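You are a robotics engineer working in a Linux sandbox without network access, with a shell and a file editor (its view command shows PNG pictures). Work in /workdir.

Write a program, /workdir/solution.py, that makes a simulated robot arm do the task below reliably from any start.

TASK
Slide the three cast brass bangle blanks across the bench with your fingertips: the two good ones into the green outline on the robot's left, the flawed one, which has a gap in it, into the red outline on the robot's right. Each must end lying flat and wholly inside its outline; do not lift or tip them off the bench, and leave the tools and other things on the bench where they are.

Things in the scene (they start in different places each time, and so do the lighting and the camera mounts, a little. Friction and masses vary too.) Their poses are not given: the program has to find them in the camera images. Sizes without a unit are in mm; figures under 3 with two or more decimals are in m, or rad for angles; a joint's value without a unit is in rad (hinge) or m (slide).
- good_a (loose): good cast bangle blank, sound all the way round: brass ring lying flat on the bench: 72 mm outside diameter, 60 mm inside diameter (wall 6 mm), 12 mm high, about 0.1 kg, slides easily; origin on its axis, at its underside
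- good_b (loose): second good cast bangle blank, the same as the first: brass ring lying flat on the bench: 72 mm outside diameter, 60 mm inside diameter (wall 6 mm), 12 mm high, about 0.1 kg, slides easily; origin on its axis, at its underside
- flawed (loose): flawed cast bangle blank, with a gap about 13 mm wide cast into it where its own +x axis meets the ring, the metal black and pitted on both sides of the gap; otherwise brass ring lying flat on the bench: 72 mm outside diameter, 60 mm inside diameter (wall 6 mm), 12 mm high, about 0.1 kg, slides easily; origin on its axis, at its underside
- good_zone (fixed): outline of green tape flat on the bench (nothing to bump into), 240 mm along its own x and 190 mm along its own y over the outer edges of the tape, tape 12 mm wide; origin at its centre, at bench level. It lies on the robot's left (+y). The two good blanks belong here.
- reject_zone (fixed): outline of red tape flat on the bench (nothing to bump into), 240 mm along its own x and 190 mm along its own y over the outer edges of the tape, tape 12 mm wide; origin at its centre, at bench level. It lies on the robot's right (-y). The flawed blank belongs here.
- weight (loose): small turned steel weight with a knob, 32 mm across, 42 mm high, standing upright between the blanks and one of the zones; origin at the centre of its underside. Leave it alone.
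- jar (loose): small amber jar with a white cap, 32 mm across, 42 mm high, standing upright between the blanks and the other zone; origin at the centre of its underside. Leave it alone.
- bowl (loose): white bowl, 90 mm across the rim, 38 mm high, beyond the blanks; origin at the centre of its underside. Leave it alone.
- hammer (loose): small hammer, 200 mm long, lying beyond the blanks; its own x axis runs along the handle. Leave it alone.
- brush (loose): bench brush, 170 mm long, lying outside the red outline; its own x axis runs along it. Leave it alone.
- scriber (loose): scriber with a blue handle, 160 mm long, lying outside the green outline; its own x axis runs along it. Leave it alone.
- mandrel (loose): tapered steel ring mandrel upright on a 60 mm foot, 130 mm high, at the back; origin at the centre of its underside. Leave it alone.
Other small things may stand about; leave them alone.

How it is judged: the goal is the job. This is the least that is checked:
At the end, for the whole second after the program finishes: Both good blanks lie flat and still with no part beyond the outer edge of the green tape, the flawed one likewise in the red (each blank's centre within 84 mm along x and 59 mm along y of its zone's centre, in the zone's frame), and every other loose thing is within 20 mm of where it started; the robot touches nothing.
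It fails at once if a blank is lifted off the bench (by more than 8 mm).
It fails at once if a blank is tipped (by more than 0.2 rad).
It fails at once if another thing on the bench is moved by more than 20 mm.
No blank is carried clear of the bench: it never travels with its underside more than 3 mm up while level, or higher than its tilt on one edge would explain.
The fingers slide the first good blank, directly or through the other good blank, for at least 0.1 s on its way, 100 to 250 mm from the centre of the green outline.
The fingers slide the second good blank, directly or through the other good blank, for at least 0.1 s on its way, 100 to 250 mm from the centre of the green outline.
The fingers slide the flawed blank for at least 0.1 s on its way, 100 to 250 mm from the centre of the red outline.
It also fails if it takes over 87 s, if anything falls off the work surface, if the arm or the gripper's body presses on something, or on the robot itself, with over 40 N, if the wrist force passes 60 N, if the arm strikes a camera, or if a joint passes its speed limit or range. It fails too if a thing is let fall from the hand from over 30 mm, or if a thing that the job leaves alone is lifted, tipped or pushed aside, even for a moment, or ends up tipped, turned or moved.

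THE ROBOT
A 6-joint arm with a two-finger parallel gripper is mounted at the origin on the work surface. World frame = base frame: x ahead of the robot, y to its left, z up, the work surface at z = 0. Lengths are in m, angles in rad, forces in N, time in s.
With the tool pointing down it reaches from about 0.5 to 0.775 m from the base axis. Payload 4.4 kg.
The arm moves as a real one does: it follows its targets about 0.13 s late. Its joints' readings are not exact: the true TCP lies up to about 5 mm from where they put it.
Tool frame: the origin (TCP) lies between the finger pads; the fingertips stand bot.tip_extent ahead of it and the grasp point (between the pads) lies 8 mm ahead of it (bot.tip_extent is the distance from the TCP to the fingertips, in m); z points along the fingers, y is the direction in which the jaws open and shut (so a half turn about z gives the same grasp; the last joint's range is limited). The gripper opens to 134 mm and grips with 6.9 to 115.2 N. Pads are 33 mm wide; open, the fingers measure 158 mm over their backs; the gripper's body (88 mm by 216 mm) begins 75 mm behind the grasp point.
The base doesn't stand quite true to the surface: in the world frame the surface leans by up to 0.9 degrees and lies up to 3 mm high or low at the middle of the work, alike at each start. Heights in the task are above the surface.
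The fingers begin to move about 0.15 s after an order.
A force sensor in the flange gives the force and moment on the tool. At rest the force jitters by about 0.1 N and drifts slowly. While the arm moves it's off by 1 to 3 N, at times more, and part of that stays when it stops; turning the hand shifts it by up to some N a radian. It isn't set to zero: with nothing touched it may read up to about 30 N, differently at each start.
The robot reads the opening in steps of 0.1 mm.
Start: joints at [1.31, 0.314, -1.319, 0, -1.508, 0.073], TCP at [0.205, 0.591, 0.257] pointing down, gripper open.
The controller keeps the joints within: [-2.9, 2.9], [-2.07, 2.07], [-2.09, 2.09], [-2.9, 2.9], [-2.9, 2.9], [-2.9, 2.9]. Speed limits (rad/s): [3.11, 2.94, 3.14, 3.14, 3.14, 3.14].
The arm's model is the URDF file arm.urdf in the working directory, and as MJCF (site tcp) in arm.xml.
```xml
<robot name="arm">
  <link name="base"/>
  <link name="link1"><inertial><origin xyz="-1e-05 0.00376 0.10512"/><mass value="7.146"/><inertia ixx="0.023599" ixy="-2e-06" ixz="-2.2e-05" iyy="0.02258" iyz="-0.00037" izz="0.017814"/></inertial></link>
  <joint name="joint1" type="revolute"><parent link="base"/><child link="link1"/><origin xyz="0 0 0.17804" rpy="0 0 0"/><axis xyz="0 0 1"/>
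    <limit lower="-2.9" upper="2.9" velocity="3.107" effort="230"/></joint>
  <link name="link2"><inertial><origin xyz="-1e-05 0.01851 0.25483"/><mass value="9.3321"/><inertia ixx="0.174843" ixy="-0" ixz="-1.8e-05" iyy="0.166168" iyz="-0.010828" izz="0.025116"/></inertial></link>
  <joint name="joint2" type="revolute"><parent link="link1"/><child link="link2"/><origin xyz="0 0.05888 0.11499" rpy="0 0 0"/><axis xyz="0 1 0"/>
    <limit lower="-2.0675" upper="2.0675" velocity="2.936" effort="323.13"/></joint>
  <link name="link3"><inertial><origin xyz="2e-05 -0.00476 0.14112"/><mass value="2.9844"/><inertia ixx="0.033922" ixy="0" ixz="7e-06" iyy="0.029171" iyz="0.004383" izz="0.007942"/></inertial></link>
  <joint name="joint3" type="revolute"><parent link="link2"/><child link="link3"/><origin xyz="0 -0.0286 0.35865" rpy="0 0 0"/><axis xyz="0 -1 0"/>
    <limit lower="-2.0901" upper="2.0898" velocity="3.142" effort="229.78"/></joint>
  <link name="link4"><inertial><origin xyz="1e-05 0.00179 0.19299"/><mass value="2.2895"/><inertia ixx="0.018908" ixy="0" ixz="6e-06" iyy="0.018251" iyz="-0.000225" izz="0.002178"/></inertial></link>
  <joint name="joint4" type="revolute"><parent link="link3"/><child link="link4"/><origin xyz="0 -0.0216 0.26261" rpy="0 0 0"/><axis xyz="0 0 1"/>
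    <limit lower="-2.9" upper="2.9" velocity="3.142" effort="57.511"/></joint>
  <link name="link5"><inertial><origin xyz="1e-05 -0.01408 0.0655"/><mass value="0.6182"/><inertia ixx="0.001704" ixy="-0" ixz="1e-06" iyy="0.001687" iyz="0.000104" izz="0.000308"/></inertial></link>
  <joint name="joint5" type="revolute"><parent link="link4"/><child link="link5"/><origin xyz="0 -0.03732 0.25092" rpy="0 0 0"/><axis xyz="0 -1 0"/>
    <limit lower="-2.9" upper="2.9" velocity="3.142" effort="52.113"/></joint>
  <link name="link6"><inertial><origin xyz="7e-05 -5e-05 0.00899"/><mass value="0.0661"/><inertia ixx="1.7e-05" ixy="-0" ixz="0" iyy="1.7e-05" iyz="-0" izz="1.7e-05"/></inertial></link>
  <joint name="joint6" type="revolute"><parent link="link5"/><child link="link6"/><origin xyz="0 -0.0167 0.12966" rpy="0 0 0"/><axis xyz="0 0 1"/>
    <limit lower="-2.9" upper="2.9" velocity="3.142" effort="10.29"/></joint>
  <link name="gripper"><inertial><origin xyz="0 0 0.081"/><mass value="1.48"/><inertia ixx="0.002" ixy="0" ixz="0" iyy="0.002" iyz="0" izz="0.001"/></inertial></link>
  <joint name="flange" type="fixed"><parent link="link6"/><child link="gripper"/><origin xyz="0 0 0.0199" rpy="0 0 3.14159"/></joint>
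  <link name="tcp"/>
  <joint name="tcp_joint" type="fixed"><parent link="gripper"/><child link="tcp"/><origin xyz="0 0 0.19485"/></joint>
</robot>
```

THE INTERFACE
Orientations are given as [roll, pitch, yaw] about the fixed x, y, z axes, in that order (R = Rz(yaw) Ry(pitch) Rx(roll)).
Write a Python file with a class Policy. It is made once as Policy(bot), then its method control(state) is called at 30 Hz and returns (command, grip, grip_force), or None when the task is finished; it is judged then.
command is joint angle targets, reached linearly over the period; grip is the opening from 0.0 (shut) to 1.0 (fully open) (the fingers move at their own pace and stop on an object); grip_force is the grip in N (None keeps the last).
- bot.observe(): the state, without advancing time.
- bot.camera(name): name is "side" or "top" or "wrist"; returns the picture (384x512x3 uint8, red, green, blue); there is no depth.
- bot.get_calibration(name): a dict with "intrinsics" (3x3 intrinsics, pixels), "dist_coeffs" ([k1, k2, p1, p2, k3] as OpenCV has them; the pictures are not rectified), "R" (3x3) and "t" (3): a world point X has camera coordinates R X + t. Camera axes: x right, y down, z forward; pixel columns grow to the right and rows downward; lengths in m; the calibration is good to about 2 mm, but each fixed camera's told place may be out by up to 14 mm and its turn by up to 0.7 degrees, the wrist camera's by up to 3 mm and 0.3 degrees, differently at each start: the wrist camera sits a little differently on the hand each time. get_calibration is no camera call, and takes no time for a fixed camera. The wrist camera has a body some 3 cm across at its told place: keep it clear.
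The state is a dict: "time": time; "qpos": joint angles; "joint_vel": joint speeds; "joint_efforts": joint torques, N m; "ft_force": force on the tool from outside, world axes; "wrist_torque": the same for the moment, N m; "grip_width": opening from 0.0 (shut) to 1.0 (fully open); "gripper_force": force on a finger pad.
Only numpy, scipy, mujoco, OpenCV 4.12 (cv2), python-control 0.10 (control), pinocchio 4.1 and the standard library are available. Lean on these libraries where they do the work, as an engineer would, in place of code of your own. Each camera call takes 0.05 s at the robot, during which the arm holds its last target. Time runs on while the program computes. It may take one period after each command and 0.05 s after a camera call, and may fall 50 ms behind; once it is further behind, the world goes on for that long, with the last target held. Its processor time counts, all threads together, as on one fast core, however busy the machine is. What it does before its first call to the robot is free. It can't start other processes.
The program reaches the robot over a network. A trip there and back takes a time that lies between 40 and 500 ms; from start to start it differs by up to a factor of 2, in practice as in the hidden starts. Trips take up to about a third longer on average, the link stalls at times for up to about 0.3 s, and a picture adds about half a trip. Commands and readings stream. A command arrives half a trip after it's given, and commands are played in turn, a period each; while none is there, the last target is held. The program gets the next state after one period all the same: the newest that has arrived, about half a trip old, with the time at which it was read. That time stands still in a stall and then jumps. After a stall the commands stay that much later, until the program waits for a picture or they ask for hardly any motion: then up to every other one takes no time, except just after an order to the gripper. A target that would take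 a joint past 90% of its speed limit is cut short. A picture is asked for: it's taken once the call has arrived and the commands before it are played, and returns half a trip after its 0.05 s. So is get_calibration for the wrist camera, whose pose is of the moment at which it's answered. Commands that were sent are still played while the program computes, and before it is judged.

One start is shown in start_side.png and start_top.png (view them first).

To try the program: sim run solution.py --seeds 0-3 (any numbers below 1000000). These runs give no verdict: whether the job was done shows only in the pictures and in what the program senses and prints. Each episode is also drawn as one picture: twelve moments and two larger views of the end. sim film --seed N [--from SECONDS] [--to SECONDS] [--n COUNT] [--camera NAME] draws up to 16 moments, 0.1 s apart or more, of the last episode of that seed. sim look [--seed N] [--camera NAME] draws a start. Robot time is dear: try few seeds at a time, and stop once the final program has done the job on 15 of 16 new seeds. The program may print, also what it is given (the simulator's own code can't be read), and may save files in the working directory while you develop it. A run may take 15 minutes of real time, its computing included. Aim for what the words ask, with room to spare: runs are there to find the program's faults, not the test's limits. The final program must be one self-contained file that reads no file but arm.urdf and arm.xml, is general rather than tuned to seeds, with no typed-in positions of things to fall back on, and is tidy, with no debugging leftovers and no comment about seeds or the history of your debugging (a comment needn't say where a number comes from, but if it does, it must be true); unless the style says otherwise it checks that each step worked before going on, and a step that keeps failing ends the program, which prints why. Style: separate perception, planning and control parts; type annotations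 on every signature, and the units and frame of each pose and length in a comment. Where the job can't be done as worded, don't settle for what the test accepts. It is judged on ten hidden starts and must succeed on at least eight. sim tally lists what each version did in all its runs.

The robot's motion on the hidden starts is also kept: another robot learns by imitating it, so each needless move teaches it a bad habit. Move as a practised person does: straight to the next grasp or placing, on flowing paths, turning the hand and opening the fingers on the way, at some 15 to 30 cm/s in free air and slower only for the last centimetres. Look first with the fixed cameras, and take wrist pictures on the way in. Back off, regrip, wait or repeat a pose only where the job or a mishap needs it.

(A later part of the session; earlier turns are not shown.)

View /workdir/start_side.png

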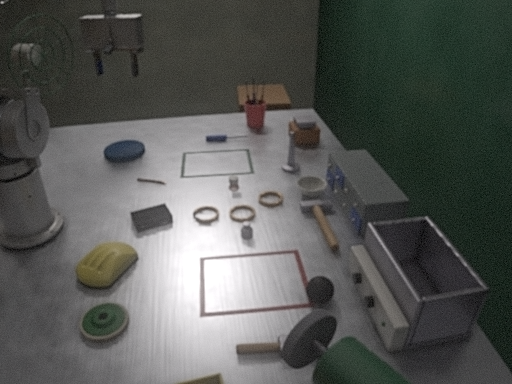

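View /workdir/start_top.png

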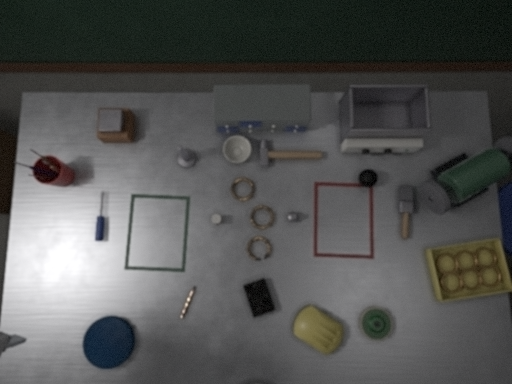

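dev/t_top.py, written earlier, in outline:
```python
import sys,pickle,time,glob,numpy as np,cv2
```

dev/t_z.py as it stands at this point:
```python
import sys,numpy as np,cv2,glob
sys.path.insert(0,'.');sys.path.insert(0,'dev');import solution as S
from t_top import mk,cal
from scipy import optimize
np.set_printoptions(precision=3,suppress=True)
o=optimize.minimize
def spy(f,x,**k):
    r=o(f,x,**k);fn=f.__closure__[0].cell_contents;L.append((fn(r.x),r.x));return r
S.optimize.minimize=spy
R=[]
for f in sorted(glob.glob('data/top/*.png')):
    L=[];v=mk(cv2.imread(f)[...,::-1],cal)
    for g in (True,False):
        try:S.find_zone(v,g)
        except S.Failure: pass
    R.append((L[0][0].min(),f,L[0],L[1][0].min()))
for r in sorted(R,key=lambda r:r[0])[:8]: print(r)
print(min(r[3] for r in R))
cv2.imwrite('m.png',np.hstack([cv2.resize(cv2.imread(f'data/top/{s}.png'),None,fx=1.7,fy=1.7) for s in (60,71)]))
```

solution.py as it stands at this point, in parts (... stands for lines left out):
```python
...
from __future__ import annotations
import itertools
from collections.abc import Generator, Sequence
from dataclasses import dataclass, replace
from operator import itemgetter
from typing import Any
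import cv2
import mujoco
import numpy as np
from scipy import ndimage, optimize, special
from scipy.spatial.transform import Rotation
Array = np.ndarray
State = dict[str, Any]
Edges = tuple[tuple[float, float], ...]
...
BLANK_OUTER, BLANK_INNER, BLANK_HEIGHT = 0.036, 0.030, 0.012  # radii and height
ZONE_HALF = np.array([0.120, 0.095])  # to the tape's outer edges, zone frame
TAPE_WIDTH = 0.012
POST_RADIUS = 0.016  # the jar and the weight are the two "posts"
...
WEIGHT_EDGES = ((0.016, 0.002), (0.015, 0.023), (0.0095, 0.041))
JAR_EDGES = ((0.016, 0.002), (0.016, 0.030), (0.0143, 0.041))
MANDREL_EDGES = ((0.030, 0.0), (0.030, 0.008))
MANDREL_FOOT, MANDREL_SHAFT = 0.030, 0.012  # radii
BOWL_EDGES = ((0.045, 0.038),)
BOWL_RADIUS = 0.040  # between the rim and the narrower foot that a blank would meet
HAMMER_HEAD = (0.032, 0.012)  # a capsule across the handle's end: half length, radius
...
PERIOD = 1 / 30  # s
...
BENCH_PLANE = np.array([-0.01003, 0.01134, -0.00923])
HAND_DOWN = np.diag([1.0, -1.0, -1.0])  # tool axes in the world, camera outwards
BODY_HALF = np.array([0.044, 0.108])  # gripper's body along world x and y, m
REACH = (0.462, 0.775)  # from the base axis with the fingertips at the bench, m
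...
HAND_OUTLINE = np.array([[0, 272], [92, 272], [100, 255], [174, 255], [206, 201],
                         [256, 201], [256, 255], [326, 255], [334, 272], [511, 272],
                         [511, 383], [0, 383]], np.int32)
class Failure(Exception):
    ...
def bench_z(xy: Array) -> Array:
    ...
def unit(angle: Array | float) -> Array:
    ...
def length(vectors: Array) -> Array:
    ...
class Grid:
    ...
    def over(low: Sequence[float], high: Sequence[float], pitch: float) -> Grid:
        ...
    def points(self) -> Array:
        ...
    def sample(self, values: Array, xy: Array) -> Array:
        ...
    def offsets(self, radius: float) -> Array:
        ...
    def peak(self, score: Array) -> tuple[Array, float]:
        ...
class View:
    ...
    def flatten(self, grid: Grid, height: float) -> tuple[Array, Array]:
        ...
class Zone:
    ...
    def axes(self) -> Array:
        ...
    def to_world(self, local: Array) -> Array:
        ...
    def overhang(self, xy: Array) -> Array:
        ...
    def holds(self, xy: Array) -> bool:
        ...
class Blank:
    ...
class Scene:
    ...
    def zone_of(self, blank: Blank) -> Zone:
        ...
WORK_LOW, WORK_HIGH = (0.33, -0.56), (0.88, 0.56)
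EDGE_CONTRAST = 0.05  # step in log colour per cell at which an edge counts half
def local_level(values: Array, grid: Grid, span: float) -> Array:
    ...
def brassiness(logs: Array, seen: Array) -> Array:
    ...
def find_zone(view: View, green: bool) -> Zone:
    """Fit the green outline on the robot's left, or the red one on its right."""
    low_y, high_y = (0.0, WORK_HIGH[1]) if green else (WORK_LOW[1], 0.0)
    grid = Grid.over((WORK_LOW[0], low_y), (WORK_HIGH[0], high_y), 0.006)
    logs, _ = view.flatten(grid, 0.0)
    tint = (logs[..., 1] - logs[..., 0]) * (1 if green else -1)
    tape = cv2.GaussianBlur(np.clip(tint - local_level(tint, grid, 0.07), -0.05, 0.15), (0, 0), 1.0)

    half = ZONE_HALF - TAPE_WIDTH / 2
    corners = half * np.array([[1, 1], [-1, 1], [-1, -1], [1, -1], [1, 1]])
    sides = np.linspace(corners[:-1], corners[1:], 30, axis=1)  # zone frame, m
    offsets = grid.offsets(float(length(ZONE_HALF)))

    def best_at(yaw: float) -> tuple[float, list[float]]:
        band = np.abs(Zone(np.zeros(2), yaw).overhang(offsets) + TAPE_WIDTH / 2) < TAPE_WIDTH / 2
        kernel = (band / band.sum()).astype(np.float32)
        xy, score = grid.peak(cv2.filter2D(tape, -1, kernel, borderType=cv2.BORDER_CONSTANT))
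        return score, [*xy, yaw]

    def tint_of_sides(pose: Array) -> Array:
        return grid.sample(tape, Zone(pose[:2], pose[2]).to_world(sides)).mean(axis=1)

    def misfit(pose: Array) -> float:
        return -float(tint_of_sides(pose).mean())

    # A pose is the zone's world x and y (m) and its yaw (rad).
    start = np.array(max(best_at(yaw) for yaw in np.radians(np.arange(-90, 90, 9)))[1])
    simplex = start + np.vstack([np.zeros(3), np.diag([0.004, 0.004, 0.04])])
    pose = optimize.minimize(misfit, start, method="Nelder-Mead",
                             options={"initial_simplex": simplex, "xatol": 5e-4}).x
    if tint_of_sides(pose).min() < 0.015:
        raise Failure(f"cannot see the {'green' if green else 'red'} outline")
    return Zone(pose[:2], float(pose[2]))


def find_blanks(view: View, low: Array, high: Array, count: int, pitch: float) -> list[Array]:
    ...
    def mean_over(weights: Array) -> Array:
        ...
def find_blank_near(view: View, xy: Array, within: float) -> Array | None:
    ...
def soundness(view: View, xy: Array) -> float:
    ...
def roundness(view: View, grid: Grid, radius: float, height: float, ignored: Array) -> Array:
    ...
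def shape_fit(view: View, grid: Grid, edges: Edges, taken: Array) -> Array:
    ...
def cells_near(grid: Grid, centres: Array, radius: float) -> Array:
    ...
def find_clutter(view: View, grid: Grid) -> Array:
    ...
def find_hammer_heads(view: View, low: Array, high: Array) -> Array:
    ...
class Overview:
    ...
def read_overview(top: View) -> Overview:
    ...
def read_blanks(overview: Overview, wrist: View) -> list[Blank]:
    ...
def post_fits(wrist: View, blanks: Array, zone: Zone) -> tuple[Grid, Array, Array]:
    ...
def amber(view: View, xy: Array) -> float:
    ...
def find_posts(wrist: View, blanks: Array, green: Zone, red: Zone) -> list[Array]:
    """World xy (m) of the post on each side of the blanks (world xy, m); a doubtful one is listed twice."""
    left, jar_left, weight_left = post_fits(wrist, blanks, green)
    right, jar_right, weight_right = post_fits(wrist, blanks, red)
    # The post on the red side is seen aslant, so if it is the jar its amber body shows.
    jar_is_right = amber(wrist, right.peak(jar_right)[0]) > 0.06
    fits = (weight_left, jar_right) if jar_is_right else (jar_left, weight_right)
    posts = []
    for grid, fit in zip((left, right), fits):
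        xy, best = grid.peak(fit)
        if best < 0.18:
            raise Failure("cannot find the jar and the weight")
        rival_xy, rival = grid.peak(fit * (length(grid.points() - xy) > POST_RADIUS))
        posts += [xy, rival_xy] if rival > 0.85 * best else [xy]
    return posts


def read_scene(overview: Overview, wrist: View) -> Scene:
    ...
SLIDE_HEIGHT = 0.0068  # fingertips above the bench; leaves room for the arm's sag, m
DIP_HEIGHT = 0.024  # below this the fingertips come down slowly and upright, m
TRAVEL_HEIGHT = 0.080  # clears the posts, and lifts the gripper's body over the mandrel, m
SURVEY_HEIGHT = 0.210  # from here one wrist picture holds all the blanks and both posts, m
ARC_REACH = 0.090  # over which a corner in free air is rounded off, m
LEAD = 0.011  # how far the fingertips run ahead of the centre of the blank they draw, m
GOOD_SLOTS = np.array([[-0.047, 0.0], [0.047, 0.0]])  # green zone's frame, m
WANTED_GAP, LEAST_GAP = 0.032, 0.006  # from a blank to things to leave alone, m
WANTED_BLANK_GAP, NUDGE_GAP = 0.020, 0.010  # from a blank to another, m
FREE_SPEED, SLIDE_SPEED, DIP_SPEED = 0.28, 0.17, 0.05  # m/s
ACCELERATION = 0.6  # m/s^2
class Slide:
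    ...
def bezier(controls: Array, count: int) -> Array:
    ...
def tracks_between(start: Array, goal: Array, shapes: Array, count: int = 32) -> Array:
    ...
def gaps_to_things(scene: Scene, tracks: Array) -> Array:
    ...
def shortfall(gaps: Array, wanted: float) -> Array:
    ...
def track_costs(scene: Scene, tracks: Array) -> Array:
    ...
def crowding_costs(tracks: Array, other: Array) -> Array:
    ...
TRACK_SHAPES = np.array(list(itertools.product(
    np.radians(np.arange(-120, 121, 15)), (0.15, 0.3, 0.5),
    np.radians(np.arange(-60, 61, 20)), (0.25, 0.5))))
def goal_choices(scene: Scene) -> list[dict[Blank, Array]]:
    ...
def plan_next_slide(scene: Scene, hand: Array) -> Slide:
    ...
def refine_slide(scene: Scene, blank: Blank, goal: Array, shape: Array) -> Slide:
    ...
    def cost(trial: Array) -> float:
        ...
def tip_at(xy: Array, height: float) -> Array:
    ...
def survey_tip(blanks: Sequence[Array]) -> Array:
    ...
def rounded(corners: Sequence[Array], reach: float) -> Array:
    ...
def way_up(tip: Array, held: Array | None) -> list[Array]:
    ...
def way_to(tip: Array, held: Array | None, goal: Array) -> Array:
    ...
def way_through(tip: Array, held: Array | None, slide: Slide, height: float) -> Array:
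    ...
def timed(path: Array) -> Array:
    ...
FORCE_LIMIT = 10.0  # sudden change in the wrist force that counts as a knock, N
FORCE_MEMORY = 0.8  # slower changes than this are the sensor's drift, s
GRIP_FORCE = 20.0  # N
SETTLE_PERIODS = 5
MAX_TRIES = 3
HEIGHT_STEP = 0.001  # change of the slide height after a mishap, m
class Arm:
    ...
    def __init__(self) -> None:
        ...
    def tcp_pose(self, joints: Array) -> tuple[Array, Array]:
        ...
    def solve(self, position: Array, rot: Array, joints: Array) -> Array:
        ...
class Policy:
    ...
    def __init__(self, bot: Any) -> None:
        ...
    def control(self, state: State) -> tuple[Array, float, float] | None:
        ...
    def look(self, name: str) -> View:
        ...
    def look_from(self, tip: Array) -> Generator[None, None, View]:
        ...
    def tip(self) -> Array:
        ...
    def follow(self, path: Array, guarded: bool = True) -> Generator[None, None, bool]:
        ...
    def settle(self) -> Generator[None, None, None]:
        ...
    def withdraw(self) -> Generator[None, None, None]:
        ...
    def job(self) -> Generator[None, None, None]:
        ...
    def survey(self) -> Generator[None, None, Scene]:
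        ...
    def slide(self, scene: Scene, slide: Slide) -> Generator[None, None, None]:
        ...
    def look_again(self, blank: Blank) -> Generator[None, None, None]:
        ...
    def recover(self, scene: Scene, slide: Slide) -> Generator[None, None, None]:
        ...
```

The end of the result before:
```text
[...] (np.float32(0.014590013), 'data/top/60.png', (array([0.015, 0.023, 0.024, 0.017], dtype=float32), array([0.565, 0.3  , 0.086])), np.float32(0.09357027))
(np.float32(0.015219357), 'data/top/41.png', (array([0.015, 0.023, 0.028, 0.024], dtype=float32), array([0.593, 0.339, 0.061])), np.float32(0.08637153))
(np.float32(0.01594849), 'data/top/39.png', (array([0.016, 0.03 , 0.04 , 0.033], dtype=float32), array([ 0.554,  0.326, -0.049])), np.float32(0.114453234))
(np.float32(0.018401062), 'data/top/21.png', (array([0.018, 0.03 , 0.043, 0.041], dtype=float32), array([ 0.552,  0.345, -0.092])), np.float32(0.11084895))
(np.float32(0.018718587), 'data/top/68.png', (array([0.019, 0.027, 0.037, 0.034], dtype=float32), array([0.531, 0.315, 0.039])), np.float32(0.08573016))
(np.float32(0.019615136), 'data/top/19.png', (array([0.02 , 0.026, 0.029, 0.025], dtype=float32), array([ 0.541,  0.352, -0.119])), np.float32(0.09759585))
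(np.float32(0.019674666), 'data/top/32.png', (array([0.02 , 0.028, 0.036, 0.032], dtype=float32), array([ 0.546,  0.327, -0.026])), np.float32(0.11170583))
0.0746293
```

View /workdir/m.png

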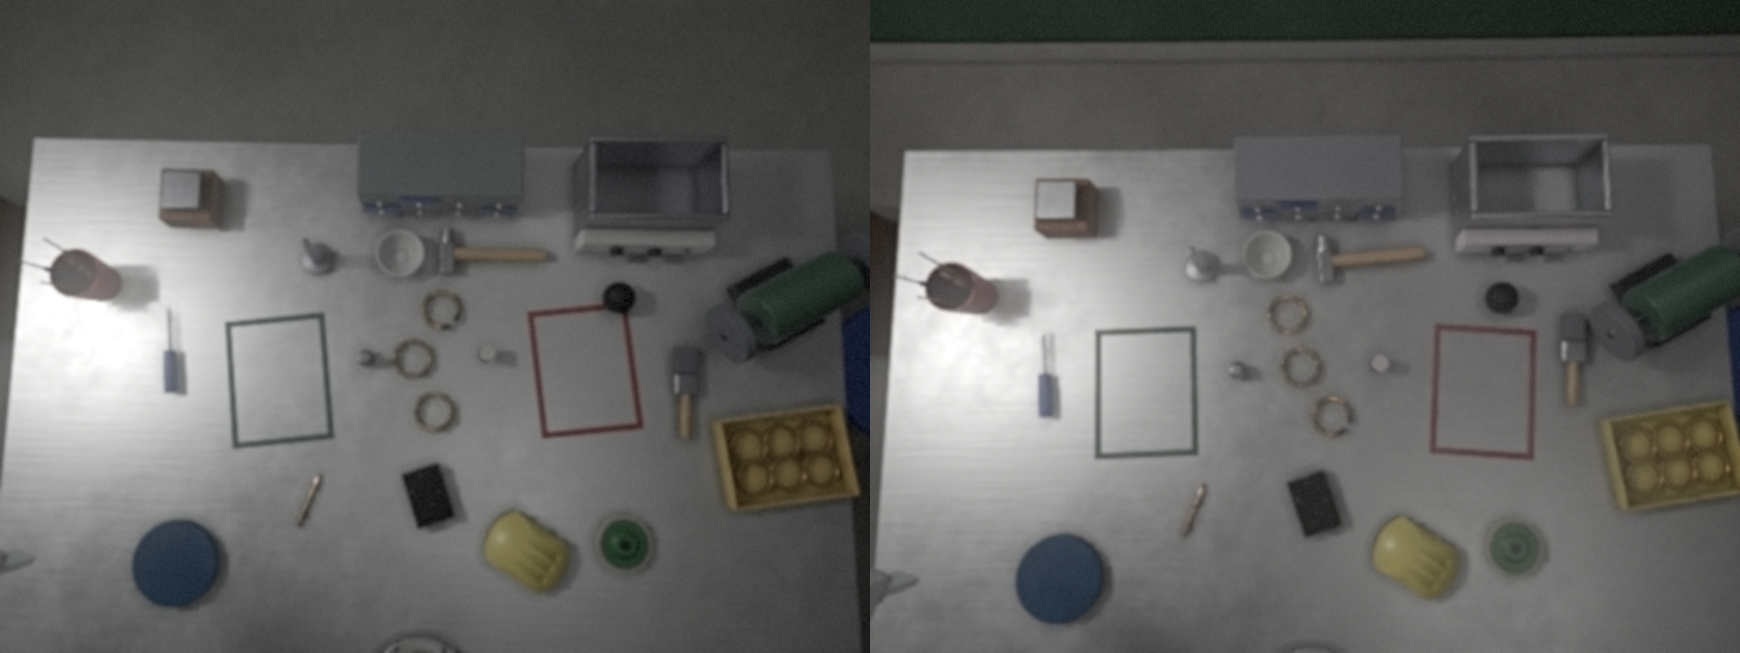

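```bash
cd /workdir; python - <<'E'
s=open('solution.py').read()
def rep(a,b):
    global s
    assert s.count(a)==1,a
    s=s.replace(a,b)
rep("    tint = (logs[..., 1] - logs[..., 0]) * (1 if green else -1)\n","""    # Glare washes the tape's colour out but leaves it darker than the bench, so both count.
    kept, absorbed = (1, 0) if green else (0, 1)
    tint = logs[..., kept] - 1.3 * logs[..., absorbed]
""")
rep("[0]) > 0.06","[0]) > 0.05")
open('solution.py','w').write(s)
E
python dev/t_z.py; cat > dev/t_r.py <<'E'
import sys,numpy as np,cv2,glob
sys.path.insert(0,'.');sys.path.insert(0,'dev');import solution as S
from t_top import mk,cal
np.set_printoptions(precision=3,suppress=True)
pk=S.Grid.peak;R=[];Z=[]
for f in sorted(glob.glob('data/top/*.png')):
    v=mk(cv2.imread(f)[...,::-1],cal);o=S.read_overview(v);L=[];Z.append([*o.green.centre,o.green.yaw,*o.red.centre,o.red.yaw])
    def spy(g,s): r=pk(g,s);L.append(r[1]);return r
    S.Grid.peak=spy
    b=S.find_blanks(v,np.array([S.REACH[0]-.04,o.red.centre[1]+.095]),np.array([S.REACH[1],o.green.centre[1]-.095]),4,.002)
    S.Grid.peak=pk;R.append((round(L[2],3),round(L[3],3),len(b),f,np.sort(o.soundness)))
for r in sorted(R,key=lambda r:r[0])[:6]: print(r)
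print('worst 4th',sorted(R,key=lambda r:-r[1]/r[0])[:3]); print(min(r[4][1]-r[4][0] for r in R)); print(np.min(Z,0),np.max(Z,0))
E
python dev/t_r.py
```

```text
(np.float32(0.08571606), 'data/top/21.png', (array([0.086, 0.093, 0.096, 0.097], dtype=float32), array([ 0.552,  0.346, -0.099])), np.float32(0.116554365))
(np.float32(0.08826385), 'data/top/42.png', (array([0.101, 0.088, 0.096, 0.1  ], dtype=float32), array([0.594, 0.337, 0.001])), np.float32(0.11829709))
(np.float32(0.08918963), 'data/top/71.png', (array([0.089, 0.095, 0.093, 0.091], dtype=float32), array([0.543, 0.304, 0.034])), np.float32(0.110528655))
(np.float32(0.08960958), 'data/top/58.png', (array([0.097, 0.097, 0.097, 0.09 ], dtype=float32), array([ 0.531,  0.315, -0.11 ])), np.float32(0.11310282))
(np.float32(0.08982371), 'data/top/74.png', (array([0.1  , 0.108, 0.1  , 0.09 ], dtype=float32), array([ 0.558,  0.331, -0.   ])), np.float32(0.12204436))
(np.float32(0.08992944), 'data/top/60.png', (array([0.09 , 0.095, 0.095, 0.091], dtype=float32), array([0.566, 0.299, 0.085])), np.float32(0.111214556))
(np.float32(0.090610966), 'data/top/68.png', (array([0.091, 0.095, 0.097, 0.099], dtype=float32), array([0.531, 0.315, 0.04 ])), np.float32(0.100615054))
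(np.float32(0.090756245), 'data/top/15.png', (array([0.098, 0.102, 0.099, 0.091], dtype=float32), array([ 0.58 ,  0.319, -0.14 ])), np.float32(0.111044265))
0.100615054
(0.032, 0.014, 3, 'data/top/34.png', array([-0.239,  0.565,  0.677]))
(0.032, 0.01, 3, 'data/top/71.png', array([-0.19 ,  0.38 ,  0.711]))
(0.035, 0.013, 3, 'data/top/58.png', array([-0.046,  0.594,  0.712]))
(0.038, 0.013, 3, 'data/top/41.png', array([-0.196,  0.484,  0.676]))
(0.039, 0.013, 3, 'data/top/70.png', array([-0.29 ,  0.52 ,  0.591]))
(0.04, 0.011, 3, 'data/top/15.png', array([-0.258,  0.71 ,  0.784]))
worst 4th [(0.032, 0.014, 3, 'data/top/34.png', array([-0.239,  0.565,  0.677])), (0.044, 0.018, 4, 'data/top/45.png', array([-0.051,  0.581,  0.597])), (0.041, 0.016, 4, 'data/top/23.png', array([-0.29 ,  0.635,  0.653]))]
0.5699703842401505
[ 0.516  0.282 -0.142  0.499 -0.333 -0.154] [ 0.608  0.366  0.122  0.591 -0.24   0.116]
```

```bash
cd /workdir; sed -i 's/tint_of_sides(pose).min() < 0.015/tint_of_sides(pose).min() < 0.03/' solution.py
cat > dev/inj_tail.py <<'E'

_B2 = Policy
class Policy(_B2):
    n = 0; fire = False
    def slide(s, scene, slide):
        s.n += 1
        if s.n == 1: s.slide_height = 0.06
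        s.fire = s.n == 3; s.p0 = slide.track[0]
        yield from super().slide(scene, slide)
        if s.n == 1: s.slide_height = SLIDE_HEIGHT
    def control(s, st):
        t = s.tip()
        if s.fire and t[2] < 0.01 and 0.1 < length(t[:2]-s.p0) < 0.13:
            s.fire = False; st = dict(st); st['ft_force'] = st['ft_force'] + [0, 0, 15]
        return super().control(st)
E
cat solution.py dev/wrap_tail.py dev/inj_tail.py > dev/w2.py; sim run dev/w2.py --seeds 71; cat solution.py
```

```text
seed 71: ran (32.68 s, 0.28 s of it while the program computed)
  peaks (forces smoothed over 0.04 s; joint_speed as a share of its limit): {'wrist_N': 1.68, 'joint_speed': 0.2}
  printed:
    Looking again: a blank did not come along with the fingers.
    slide good err [  93. -268.] margin -211 gap 29 t 8.5
    slide good err [-7. -5.] margin 44 gap 29 t 13.5
    Looking again: the fingers knocked against something.
    slide good err [  16. -229.] margin -170 gap 28 t 19.6
    slide good err [-1. -5.] margin 35 gap 28 t 24.0
    slide flawed err [3. 5.] margin 53 gap 30 t 29.6
    Done: the good blanks are in the green outline, the flawed one in the red.
    saved 8
seed 71 drawn, picture: /workdir/pics/film_15_71.png
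1 run
"""Sort three bangle blanks by sliding them across the bench.

The shut fingertips dip into a blank, stop just short of the bench and draw it
along a curve that keeps clear of everything else.

Units are m, rad, s and N. "World" is the robot's base frame. An `xy` is a world
position on the bench. A `tip` is (world x, world y, height above the bench) of
the point between the fingertips. The hand points down and keeps one heading.
"""
from __future__ import annotations

import itertools
from collections.abc import Generator, Sequence
from dataclasses import dataclass, replace
from operator import itemgetter
from typing import Any

import cv2
import mujoco
import numpy as np
from scipy import ndimage, optimize, special
from scipy.spatial.transform import Rotation

Array = np.ndarray
State = dict[str, Any]
Edges = tuple[tuple[float, float], ...]

# ---- The things (sizes in m) ----
BLANK_OUTER, BLANK_INNER, BLANK_HEIGHT = 0.036, 0.030, 0.012  # radii and height
ZONE_HALF = np.array([0.120, 0.095])  # to the tape's outer edges, zone frame
TAPE_WIDTH = 0.012
POST_RADIUS = 0.016  # the jar and the weight are the two "posts"
# Round edges that a thing shows, as (radius, height above the bench).
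WEIGHT_EDGES = ((0.016, 0.002), (0.015, 0.023), (0.0095, 0.041))
JAR_EDGES = ((0.016, 0.002), (0.016, 0.030), (0.0143, 0.041))
MANDREL_EDGES = ((0.030, 0.0), (0.030, 0.008))
MANDREL_FOOT, MANDREL_SHAFT = 0.030, 0.012  # radii
BOWL_EDGES = ((0.045, 0.038),)
BOWL_RADIUS = 0.040  # between the rim and the narrower foot that a blank would meet
HAMMER_HEAD = (0.032, 0.012)  # a capsule across the handle's end: half length, radius

# ---- The robot and its cell ----
PERIOD = 1 / 30  # s
# World z of the bench = BENCH_PLANE . (1, x, y), in m. The base leans alike at
# each start; the plane was calibrated by touching the bench with the fingertips.
BENCH_PLANE = np.array([-0.01003, 0.01134, -0.00923])
HAND_DOWN = np.diag([1.0, -1.0, -1.0])  # tool axes in the world, camera outwards
BODY_HALF = np.array([0.044, 0.108])  # gripper's body along world x and y, m
REACH = (0.462, 0.775)  # from the base axis with the fingertips at the bench, m
# The part of a wrist picture that the shut hand covers, px.
HAND_OUTLINE = np.array([[0, 272], [92, 272], [100, 255], [174, 255], [206, 201],
                         [256, 201], [256, 255], [326, 255], [334, 272], [511, 272],
                         [511, 383], [0, 383]], np.int32)


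class Failure(Exception):
    """The job cannot go on; the message says why."""


def bench_z(xy: Array) -> Array:
    """World z (m) of the bench at world xy (m)."""
    return BENCH_PLANE[0] + xy @ BENCH_PLANE[1:]


def unit(angle: Array | float) -> Array:
    """Unit vectors in the plane at the given angles (rad) from the x axis."""
    return np.stack([np.cos(angle), np.sin(angle)], axis=-1)


def length(vectors: Array) -> Array:
    """Lengths of vectors along the last axis, in their own unit."""
    return np.sqrt(np.einsum("...i,...i", vectors, vectors))


# =============================================================================
# Perception
# =============================================================================

@dataclass(frozen=True)
class Grid:
    """A raster over the bench: cell [i, j] lies at world xy = low + pitch * (i, j)."""
    low: Array  # world xy, m
    pitch: float  # m
    shape: tuple[int, int]

    @staticmethod
    def over(low: Sequence[float], high: Sequence[float], pitch: float) -> Grid:
        """The raster between two world xy corners (m), of the given pitch (m)."""
        rows, cols = np.ceil(np.subtract(high, low) / pitch).astype(int) + 1
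        return Grid(np.asarray(low, float), pitch, (int(rows), int(cols)))

    def points(self) -> Array:
        """World xy (m) of every cell."""
        return self.low + self.pitch * np.stack(np.indices(self.shape), axis=-1)

    def sample(self, values: Array, xy: Array) -> Array:
        """A float32 map, interpolated at world xy (m) of shape (n, k, 2)."""
        cell = ((xy - self.low) / self.pitch).astype(np.float32)
        return cv2.remap(values, cell[..., 1], cell[..., 0], cv2.INTER_LINEAR,
                         borderMode=cv2.BORDER_REPLICATE)

    def offsets(self, radius: float) -> Array:
        """World xy offsets (m) of the cells of a square kernel of that radius (m)."""
        half = int(np.ceil(radius / self.pitch))
        return self.pitch * (np.moveaxis(np.indices((2 * half + 1,) * 2), 0, -1) - half)

    def peak(self, score: Array) -> tuple[Array, float]:
        """World xy (m) and value of a map's highest cell."""
        cell = np.unravel_index(np.argmax(score), self.shape)
        return self.low + self.pitch * np.array(cell), float(score[cell])


@dataclass
class View:
    """A picture and its camera: a world point X (m) is at rot @ X + shift in the camera frame."""
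    image: Array
    intrinsics: Array  # px
    distortion: Array
    rot: Array
    shift: Array  # m
    usable: Array  # 1 at the pixels that can show the bench

    def flatten(self, grid: Grid, height: float) -> tuple[Array, Array]:
        """Log colours on the plane `height` (m) above the bench, and where it is in view."""
        cell_to_world = np.array([
            [0.0, grid.pitch, grid.low[0]],
            [grid.pitch, 0.0, grid.low[1]],
            [grid.pitch * BENCH_PLANE[2], grid.pitch * BENCH_PLANE[1], bench_z(grid.low) + height]])
        cell_to_camera = self.rot @ cell_to_world
        cell_to_camera[:, 2] += self.shift
        cols, rows = cv2.initUndistortRectifyMap(
            self.intrinsics, self.distortion, np.linalg.inv(cell_to_camera), np.eye(3),
            grid.shape[::-1], cv2.CV_32FC1)
        colours = cv2.remap(self.image, cols, rows, cv2.INTER_LINEAR,
                            borderMode=cv2.BORDER_REPLICATE)
        seen = cv2.remap(self.usable, cols, rows, cv2.INTER_NEAREST) > 0
        return np.log(colours.astype(np.float32) + 12.0), seen


@dataclass
class Zone:
    """A tape outline."""
    centre: Array  # world xy, m
    yaw: float  # of its long side from world x, rad

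    def axes(self) -> Array:
        """The zone's x and y axes in the world, as rows."""
        return unit(np.array([self.yaw, self.yaw + np.pi / 2]))

    def to_world(self, local: Array) -> Array:
        """World xy (m) of points given in the zone frame (m)."""
        return self.centre + local @ self.axes()

    def overhang(self, xy: Array) -> Array:
        """How far (m) world xy points lie beyond the tape's outer edge; negative inside."""
        return (np.abs((xy - self.centre) @ self.axes().T) - ZONE_HALF).max(axis=-1)

    def holds(self, xy: Array) -> bool:
        """Whether a blank centred at world xy (m) lies within the tape's inner edge."""
        return bool(self.overhang(xy) < -BLANK_OUTER - TAPE_WIDTH)


@dataclass(eq=False)
class Blank:
    """A blank and how far its sorting has come."""
    xy: Array  # world, m
    flawed: bool
    placed: bool = False
    maybe_nudged: bool = False
    mishaps: int = 0


@dataclass
class Scene:
    """All that the planner knows, in the world frame."""
    blanks: list[Blank]
    green: Zone
    red: Zone
    mandrel: Array  # world xy, m
    grid: Grid
    free_radius: Array  # on the grid: distance to the nearest thing to leave alone, m

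    def zone_of(self, blank: Blank) -> Zone:
        """The outline in which a blank belongs."""
        return self.red if blank.flawed else self.green


# The part of the bench that the hand can work on, with a border; world xy, m.
WORK_LOW, WORK_HIGH = (0.33, -0.56), (0.88, 0.56)
EDGE_CONTRAST = 0.05  # step in log colour per cell at which an edge counts half


def local_level(values: Array, grid: Grid, span: float) -> Array:
    """Running median of a one-channel map over a window `span` (m) wide."""
    step = max(1, round(span / grid.pitch / 9))
    coarse = cv2.resize(values, None, fx=1 / step, fy=1 / step, interpolation=cv2.INTER_AREA)
    return cv2.resize(ndimage.median_filter(coarse, 9, mode="reflect"), values.shape[::-1])


def brassiness(logs: Array, seen: Array) -> Array:
    """How much yellower than the bench each cell is; 0 out of view."""
    yellow = np.minimum(logs[..., 0], logs[..., 1]) - logs[..., 2]
    level = np.median(yellow[seen]) if seen.any() else 0.0
    return (np.clip(yellow - level, -0.1, 0.4) * seen).astype(np.float32)


def find_zone(view: View, green: bool) -> Zone:
    """Fit the green outline on the robot's left, or the red one on its right."""
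    low_y, high_y = (0.0, WORK_HIGH[1]) if green else (WORK_LOW[1], 0.0)
    grid = Grid.over((WORK_LOW[0], low_y), (WORK_HIGH[0], high_y), 0.006)
    logs, _ = view.flatten(grid, 0.0)
    # Glare washes the tape's colour out but leaves it darker than the bench, so both count.
    kept, absorbed = (1, 0) if green else (0, 1)
    tint = logs[..., kept] - 1.3 * logs[..., absorbed]
    tape = cv2.GaussianBlur(np.clip(tint - local_level(tint, grid, 0.07), -0.05, 0.15), (0, 0), 1.0)

    half = ZONE_HALF - TAPE_WIDTH / 2
    corners = half * np.array([[1, 1], [-1, 1], [-1, -1], [1, -1], [1, 1]])
    sides = np.linspace(corners[:-1], corners[1:], 30, axis=1)  # zone frame, m
    offsets = grid.offsets(float(length(ZONE_HALF)))

    def best_at(yaw: float) -> tuple[float, list[float]]:
        band = np.abs(Zone(np.zeros(2), yaw).overhang(offsets) + TAPE_WIDTH / 2) < TAPE_WIDTH / 2
        kernel = (band / band.sum()).astype(np.float32)
        xy, score = grid.peak(cv2.filter2D(tape, -1, kernel, borderType=cv2.BORDER_CONSTANT))
        return score, [*xy, yaw]

    def tint_of_sides(pose: Array) -> Array:
        return grid.sample(tape, Zone(pose[:2], pose[2]).to_world(sides)).mean(axis=1)

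    def misfit(pose: Array) -> float:
        return -float(tint_of_sides(pose).mean())

    # A pose is the zone's world x and y (m) and its yaw (rad).
    start = np.array(max(best_at(yaw) for yaw in np.radians(np.arange(-90, 90, 9)))[1])
    simplex = start + np.vstack([np.zeros(3), np.diag([0.004, 0.004, 0.04])])
    pose = optimize.minimize(misfit, start, method="Nelder-Mead",
                             options={"initial_simplex": simplex, "xatol": 5e-4}).x
    if tint_of_sides(pose).min() < 0.03:
        raise Failure(f"cannot see the {'green' if green else 'red'} outline")
    return Zone(pose[:2], float(pose[2]))


def find_blanks(view: View, low: Array, high: Array, count: int, pitch: float) -> list[Array]:
    """World xy (m) of up to `count` blanks centred between two world xy corners (m), clearest first."""
    border = BLANK_OUTER + 0.012
    grid = Grid.over(low - border, high + border, pitch)
    logs, seen = view.flatten(grid, 0.7 * BLANK_HEIGHT)
    brass = brassiness(logs, seen)
    radius = length(grid.offsets(border))
    middle = (BLANK_OUTER + BLANK_INNER) / 2

    def mean_over(weights: Array) -> Array:
        kernel = (weights / weights.sum()).astype(np.float32)
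        total, share = (cv2.filter2D(layer, -1, kernel, borderType=cv2.BORDER_CONSTANT)
                        for layer in (brass, seen.astype(np.float32)))
        return total / np.maximum(share, 0.4)

    rim = mean_over(np.exp(-0.5 * ((radius - middle) / 0.0025) ** 2))
    beside = mean_over(np.abs(np.abs(radius - middle) - 0.010) < 0.002)
    points = grid.points()
    score = np.where(((points >= low) & (points <= high)).all(axis=-1), rim - beside, 0.0)
    found = []
    for _ in range(count):
        xy, contrast = grid.peak(score)
        around = grid.sample(brass, xy + middle * unit(np.linspace(0, 2 * np.pi, 60))[None])
        if contrast < 0.015 or np.mean(around > contrast / 2) < 0.3:
            break
        found.append(xy)
        score[length(points - xy) < 1.8 * BLANK_OUTER] = 0.0
    return found


def find_blank_near(view: View, xy: Array, within: float) -> Array | None:
    """World xy (m) of the blank that a wrist view shows `within` (m) of world xy, if any."""
    found = find_blanks(view, xy - within, xy + within, 1, 0.0007)
    return found[0] if found else None


def soundness(view: View, xy: Array) -> float:
    """Brass in the poorest stretch of the blank at world xy (m): near 1 if sound, low at a gap."""
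    grid = Grid.over(xy - 0.04, xy + 0.04, 0.001)
    logs, seen = view.flatten(grid, BLANK_HEIGHT)
    rim = xy + np.array([0.032, 0.033, 0.034])[:, None, None] * unit(np.radians(np.arange(0, 360, 3)))
    brass = grid.sample(brassiness(logs, seen), rim).mean(axis=0)
    in_view = grid.sample(seen.astype(np.float32), rim).min(axis=0) > 0.99
    typical = np.median(brass[in_view])
    stretches = ndimage.uniform_filter1d(np.where(in_view, brass, typical), 13, mode="wrap")
    return float(stretches.min() / typical)


def roundness(view: View, grid: Grid, radius: float, height: float, ignored: Array) -> Array:
    """Map of how well a level circle of this radius and height (m) fits the picture's edges.

    A circle must show edges in every direction, which shadows and the bench's grain do not.
    """
    logs, seen = view.flatten(grid, height)
    logs = cv2.GaussianBlur(logs, (0, 0), 0.6)
    along_x, along_y = (cv2.Sobel(logs, -1, *order, scale=1 / 8) for order in ((0, 1), (1, 0)))
    mean = np.full((1, 3), 1 / 3, np.float32)
    xx, xy, yy = (cv2.transform(product, mean)
                  for product in (along_x ** 2, along_x * along_y, along_y ** 2))
    weight = (seen & ~ignored) / (xx + yy + EDGE_CONTRAST ** 2)
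    size = grid.shape[::-1]
    sectors = np.full((4, *grid.shape), 0.02, np.float32)
    for index, (c, s) in enumerate(unit(np.arange(16) * np.pi / 16).tolist()):
        facing = np.maximum(weight * ((c * c - s * s) * (xx - yy) + 4 * c * s * xy), 0.0)
        for cells in (radius / grid.pitch, -radius / grid.pitch):
            shift = np.array([[1.0, 0.0, cells * s], [0.0, 1.0, cells * c]])
            sectors[index // 4] += cv2.warpAffine(facing, shift, size) / 8
    return np.sqrt(np.sqrt(sectors.prod(axis=0)))


def shape_fit(view: View, grid: Grid, edges: Edges, taken: Array) -> Array:
    """Map of how well a thing that shows all these round edges (m) fits, off the cells that are taken."""
    return np.prod([roundness(view, grid, *edge, taken) for edge in edges], axis=0) ** (1 / len(edges)) * ~taken


def cells_near(grid: Grid, centres: Array, radius: float) -> Array:
< truncated lines 334-579 >
...                    for other, xy in places.items() if other is not blank)
                shapes.append(TRACK_SHAPES[np.argmin(cost)])
                total += cost.min() + 0.5 * length(blank.xy - position)
                places[blank] = position = goals[blank]
            options.append((total, order[0], goals[order[0]], shapes[0]))
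    _, blank, goal, shape = min(options, key=itemgetter(0))
    return refine_slide(scene, blank, goal, shape)


def refine_slide(scene: Scene, blank: Blank, goal: Array, shape: Array) -> Slide:
    """Polish the shape of a blank's track to its goal (world xy, m), and check that it is safe."""
    others = [other.xy for other in scene.blanks if other is not blank]

    def cost(trial: Array) -> float:
        tracks = tracks_between(blank.xy, goal, trial[None])
        return float((track_costs(scene, tracks) + sum(crowding_costs(tracks, xy) for xy in others))[0])

    best = optimize.minimize(
        cost, shape, method="Nelder-Mead", bounds=[(-3, 3), (0.1, 0.8), (-1.5, 1.5), (0.1, 0.8)],
        options={"initial_simplex": shape + np.vstack([np.zeros(4), 0.1 * np.eye(4)]), "maxfev": 80})
    tracks = tracks_between(blank.xy, goal, best.x[None], 200)
    gaps = gaps_to_things(scene, tracks)[0]
    if gaps.min() < min(LEAST_GAP, gaps[0] - 0.002):
        raise Failure("there is no clear way from a blank to its outline")
    return Slide(blank, tracks[0], best.x)


def tip_at(xy: Array, height: float) -> Array:
    """The tips (m) at a height (m) above the bench over world xy (m)."""
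    return np.concatenate([xy, np.full((*xy.shape[:-1], 1), height)], axis=-1)


def survey_tip(blanks: Sequence[Array]) -> Array:
    """The tip (m) from which the wrist camera sees these blanks (world xy, m) beside the fingers."""
    return np.array([np.min(blanks, axis=0)[0] + 0.068, np.max(blanks, axis=0)[1] + 0.075,
                     SURVEY_HEIGHT])


def rounded(corners: Sequence[Array], reach: float) -> Array:
    """A dense path along the corners (tips, m), each rounded off over up to `reach` (m) either side."""
    pieces = [corners[0][None]]
    for index in range(1, len(corners) - 1):
        corner, ends = corners[index], []
        for neighbour in (index - 1, index + 1):
            leg = corners[neighbour] - corner
            share = 1.0 if neighbour in (0, len(corners) - 1) else 0.5
            ends.append(corner + leg * min(share, reach / (length(leg) + 1e-9)))
        pieces.append(bezier(np.array([ends[0], corner, ends[1]]), 80))
    return np.vstack([*pieces, corners[-1]])


def way_up(tip: Array, held: Array | None) -> list[Array]:
    """Corners (tips, m) up to the travel height, leaning off the wall of the blank at world xy `held` (m)."""
    if tip[2] > TRAVEL_HEIGHT - 0.01:
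        return [tip]
    lean = 0.0 if held is None else 2 * (held - tip[:2])  # world xy, m
    return [tip, tip_at(tip[:2] + lean, TRAVEL_HEIGHT)]


def way_to(tip: Array, held: Array | None, goal: Array) -> Array:
    """Path (tips, m) out of the blank at world xy `held` (m), if any, to a tip (m) in free air."""
    return rounded([*way_up(tip, held), goal], ARC_REACH)


def way_through(tip: Array, held: Array | None, slide: Slide, height: float) -> Array:
    """Path (tips, m) on from the blank at world xy `held` (m), if any, and through a slide at a height (m)."""
    start = slide.track[0]
    above = tip_at(start, max(TRAVEL_HEIGHT, tip[2] / 2))
    approach = rounded([*way_up(tip, held), above, tip_at(start, DIP_HEIGHT)], ARC_REACH)
    tangents = np.gradient(slide.track, axis=0)
    drawing = tip_at(slide.track + LEAD * tangents / length(tangents)[:, None], height)
    dip = rounded([approach[-1], tip_at(start, height), drawing[0]], 0.003)
    return np.vstack([approach, dip, drawing])


def timed(path: Array) -> Array:
    """One tip (m) for each period along a path of tips (m), from rest to rest."""
    step = 0.001  # m
    arc = np.concatenate([[0.0], np.cumsum(length(np.diff(path, axis=0)))])
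    if arc[-1] < 3 * step:
        return path[-1:]
    stations = np.linspace(0.0, arc[-1], int(arc[-1] / step) + 1)
    points = np.column_stack([np.interp(stations, arc, column) for column in path.T])
    tangents = np.gradient(points, stations, axis=0)
    curvature = length(np.gradient(tangents, stations, axis=0)) + 1e-6

    low = points[:, 2] < DIP_HEIGHT
    limit = np.where(low, np.where(tangents[:, 2] < -0.1, DIP_SPEED, SLIDE_SPEED), FREE_SPEED)
    squared = np.minimum(limit ** 2, ACCELERATION / curvature)
    squared[[0, -1]] = 0.0
    gain = 2 * ACCELERATION * stations
    squared = np.minimum(np.minimum.accumulate(squared - gain) + gain,
                         np.minimum.accumulate((squared + gain)[::-1])[::-1] - gain)
    speed = np.sqrt(np.maximum(squared, 0.0))
    times = np.concatenate([[0.0], np.cumsum(2 * np.diff(stations) / (speed[1:] + speed[:-1]))])

    ticks = np.arange(-1, np.ceil(times[-1] / PERIOD) + 3) * PERIOD
    progress = ndimage.uniform_filter1d(np.interp(ticks, times, stations), 5, mode="nearest")
    return np.column_stack([np.interp(progress, stations, column) for column in points.T])


# =============================================================================
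# Control
# =============================================================================

FORCE_LIMIT = 10.0  # sudden change in the wrist force that counts as a knock, N
FORCE_MEMORY = 0.8  # slower changes than this are the sensor's drift, s
GRIP_FORCE = 20.0  # N
SETTLE_PERIODS = 5
MAX_TRIES = 3
HEIGHT_STEP = 0.001  # change of the slide height after a mishap, m


class Arm:
    """Kinematics of the arm, in terms of the fingertips."""

    def __init__(self) -> None:
        self.model = mujoco.MjModel.from_xml_path("arm.xml")
        self.data = mujoco.MjData(self.model)
        self.site = self.model.site("tcp").id

    def tcp_pose(self, joints: Array) -> tuple[Array, Array]:
        """World position (m) and rotation of the TCP at these joint angles (rad)."""
        self.data.qpos[:] = joints
        mujoco.mj_kinematics(self.model, self.data)
        site = self.data.site(self.site)
        return site.xpos.copy(), site.xmat.reshape(3, 3).copy()

    def solve(self, position: Array, rot: Array, joints: Array) -> Array:
        """Joint angles (rad) near `joints` for a world position (m) and rotation of the TCP."""
        jacobian = np.zeros((6, 6))
        for _ in range(10):
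            at, at_rot = self.tcp_pose(joints)
            error = np.concatenate([position - at, Rotation.from_matrix(rot @ at_rot.T).as_rotvec()])
            if np.abs(error).max() < 1e-5:
                if (np.abs(joints) < self.model.jnt_range[:, 1] - 0.005).all():
                    return joints
                break
            mujoco.mj_comPos(self.model, self.data)
            mujoco.mj_jacSite(self.model, self.data, jacobian[:3], jacobian[3:], self.site)
            joints = joints + np.linalg.solve(jacobian, error)
        raise Failure(f"the arm cannot reach {np.round(position, 3)}")


class Policy:
    """Runs the job as a generator that sets one joint target for each period."""

    def __init__(self, bot: Any) -> None:
        cv2.setNumThreads(1)
        self.arm = Arm()
        self.bot = bot
        self.state: State = bot.observe()
        self.target: Array = np.array(self.state["qpos"])  # joint angles, rad
        self.held: Array | None = None  # world xy (m) of the blank round the fingertips
        self.slide_height = SLIDE_HEIGHT  # above the bench, m
        self.calibration = {name: bot.get_calibration(name) for name in ("top", "wrist")}
        position, rot = self.arm.tcp_pose(self.target)
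        wrist = self.calibration["wrist"]
        # Takes points from the tool frame to the wrist camera's frame (m).
        self.mount = wrist["R"] @ rot, wrist["R"] @ position + wrist["t"]
        self.steps = self.job()

    def control(self, state: State) -> tuple[Array, float, float] | None:
        """The next joint targets (rad), opening and grip force (N); None at the end."""
        self.state = state
        try:
            next(self.steps)
        except StopIteration:
            return None
        return self.target, 0.0, GRIP_FORCE

    # ---- Looking ----

    def look(self, name: str) -> View:
        """Take a picture with the top or the wrist camera."""
        image = np.ascontiguousarray(self.bot.camera(name))
        told = self.calibration[name]
        rot, shift, usable = told["R"], told["t"], np.ones(image.shape[:2], np.uint8)
        if name == "wrist":
            position, tool_rot = self.arm.tcp_pose(self.bot.observe()["qpos"])
            rot = self.mount[0] @ tool_rot.T
            shift = self.mount[1] - rot @ position
            cv2.fillPoly(usable, [HAND_OUTLINE], 0)
        return View(image, told["intrinsics"], told["dist_coeffs"], rot, shift, usable)

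    def look_from(self, tip: Array) -> Generator[None, None, View]:
        """Go to a tip (m) in free air and take a wrist picture there."""
        if not (yield from self.follow(way_to(self.tip(), self.held, tip))):
            raise Failure("the hand struck something on its way")
        yield from self.settle()
        return self.look("wrist")

    # ---- Moving ----

    def tip(self) -> Array:
        """The tip (m) last ordered."""
        position, rot = self.arm.tcp_pose(self.target)
        point = position + self.bot.tip_extent * rot[:, 2]
        return tip_at(point[:2], point[2] - bench_z(point[:2]))

    def follow(self, path: Array, guarded: bool = True) -> Generator[None, None, bool]:
        """Move along a path of tips (m), turning the hand on the way; False if a knock stopped it."""
        self.held = None
        tips = timed(path)
        turn = Rotation.from_matrix(self.arm.tcp_pose(self.target)[1] @ HAND_DOWN.T).as_rotvec()
        usual = np.array(self.state["ft_force"])  # world axes, N
        for tip, u in zip(tips, np.linspace(1.0, 0.0, len(tips) + 1)[1:]):
            change = self.state["ft_force"] - usual
            if guarded and length(change) > FORCE_LIMIT:
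                return False
            usual += change * PERIOD / FORCE_MEMORY
            rot = Rotation.from_rotvec(turn * u * u * (3 - 2 * u)).as_matrix() @ HAND_DOWN
            point = tip + (0.0, 0.0, bench_z(tip[:2]))
            self.target = self.arm.solve(point - self.bot.tip_extent * rot[:, 2], rot, self.target)
            yield
        return True

    def settle(self) -> Generator[None, None, None]:
        """Hold the target while the arm catches up with it."""
        for _ in range(SETTLE_PERIODS):
            yield

    def withdraw(self) -> Generator[None, None, None]:
        """Lift the fingertips clear of everything on the bench."""
        yield from self.follow(np.array(way_up(self.tip(), self.held)), guarded=False)

    # ---- The job ----

    def job(self) -> Generator[None, None, None]:
        """Look, sort the blanks and lift the hand; print why if that cannot be done."""
        try:
            scene = yield from self.survey()
            while not all(blank.placed for blank in scene.blanks):
                slide = plan_next_slide(scene, self.tip()[:2])
                if slide.blank.maybe_nudged:
                    yield from self.look_again(slide.blank)
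                    slide = refine_slide(scene, slide.blank, slide.track[-1], slide.shape)
                yield from self.slide(scene, slide)
            print("Done: the good blanks are in the green outline, the flawed one in the red.")
        except Failure as failure:
            print(f"Stopped: {failure}.")
        yield from self.withdraw()
        yield from self.settle()

    def survey(self) -> Generator[None, None, Scene]:
        """Look with the top camera, then with the wrist camera on the way in."""
        overview = None
        for attempt in range(MAX_TRIES):
            try:
                overview = overview or read_overview(self.look("top"))
                aside = attempt * np.array([0.0, -0.03, 0.015])  # another view for another try, m
                wrist = yield from self.look_from(survey_tip(overview.blanks) + aside)
                return read_scene(overview, wrist)
            except Failure as failure:
                reason = failure
        raise reason

    def slide(self, scene: Scene, slide: Slide) -> Generator[None, None, None]:
        """Draw a blank along its track, and check that it has arrived."""
        blank, zone = slide.blank, scene.zone_of(slide.blank)
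        for other in scene.blanks:
            if other is not blank and not other.placed:
                other.maybe_nudged |= length(slide.track - other.xy).min() < 2 * BLANK_OUTER + NUDGE_GAP
        if (yield from self.follow(way_through(self.tip(), self.held, slide, self.slide_height))):
            self.held = find_blank_near(self.look("wrist"), self.tip()[:2], 0.022)
            if self.held is not None and zone.holds(self.held):
                blank.xy, blank.placed = self.held, True
                return
            mishap = "a blank did not come along with the fingers"
            self.slide_height = max(self.slide_height, SLIDE_HEIGHT - HEIGHT_STEP) - HEIGHT_STEP
        else:
            mishap = "the fingers knocked against something"
            self.slide_height = min(self.slide_height, SLIDE_HEIGHT + HEIGHT_STEP) + HEIGHT_STEP
            yield from self.withdraw()
        blank.mishaps += 1
        if blank.mishaps == MAX_TRIES:
            raise Failure(f"{mishap}, at try {MAX_TRIES} of {MAX_TRIES}")
        print(f"Looking again: {mishap}.")
        yield from self.recover(scene, slide)

    def look_again(self, blank: Blank) -> Generator[None, None, None]:
        """On the way in, check the place of a blank that another has passed closely."""
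        view = yield from self.look_from(tip_at(blank.xy, TRAVEL_HEIGHT))
        xy = find_blank_near(view, blank.xy, 0.03)
        if xy is None:
            raise Failure("a blank is no longer where it lay")
        blank.xy, blank.maybe_nudged = xy, False

    def recover(self, scene: Scene, slide: Slide) -> Generator[None, None, None]:
        """After a mishap, find the slide's blank somewhere along its track."""
        blank, track = slide.blank, slide.track
        for other in scene.blanks:
            other.maybe_nudged = True
        others = np.array([other.xy for other in scene.blanks if other is not blank])
        for share in (0.5, 0.0, 1.0):
            spot = track[int(share * (len(track) - 1))]
            view = yield from self.look_from(tip_at(spot - (0.03, 0.0), SURVEY_HEIGHT))
            for xy in find_blanks(view, track.min(axis=0) - 0.04, track.max(axis=0) + 0.04, 3, 0.001):
                if length(others - xy).min() > BLANK_OUTER:
                    blank.xy, blank.placed = xy, scene.zone_of(blank).holds(xy)
                    return
        raise Failure("a blank is lost from sight")
```

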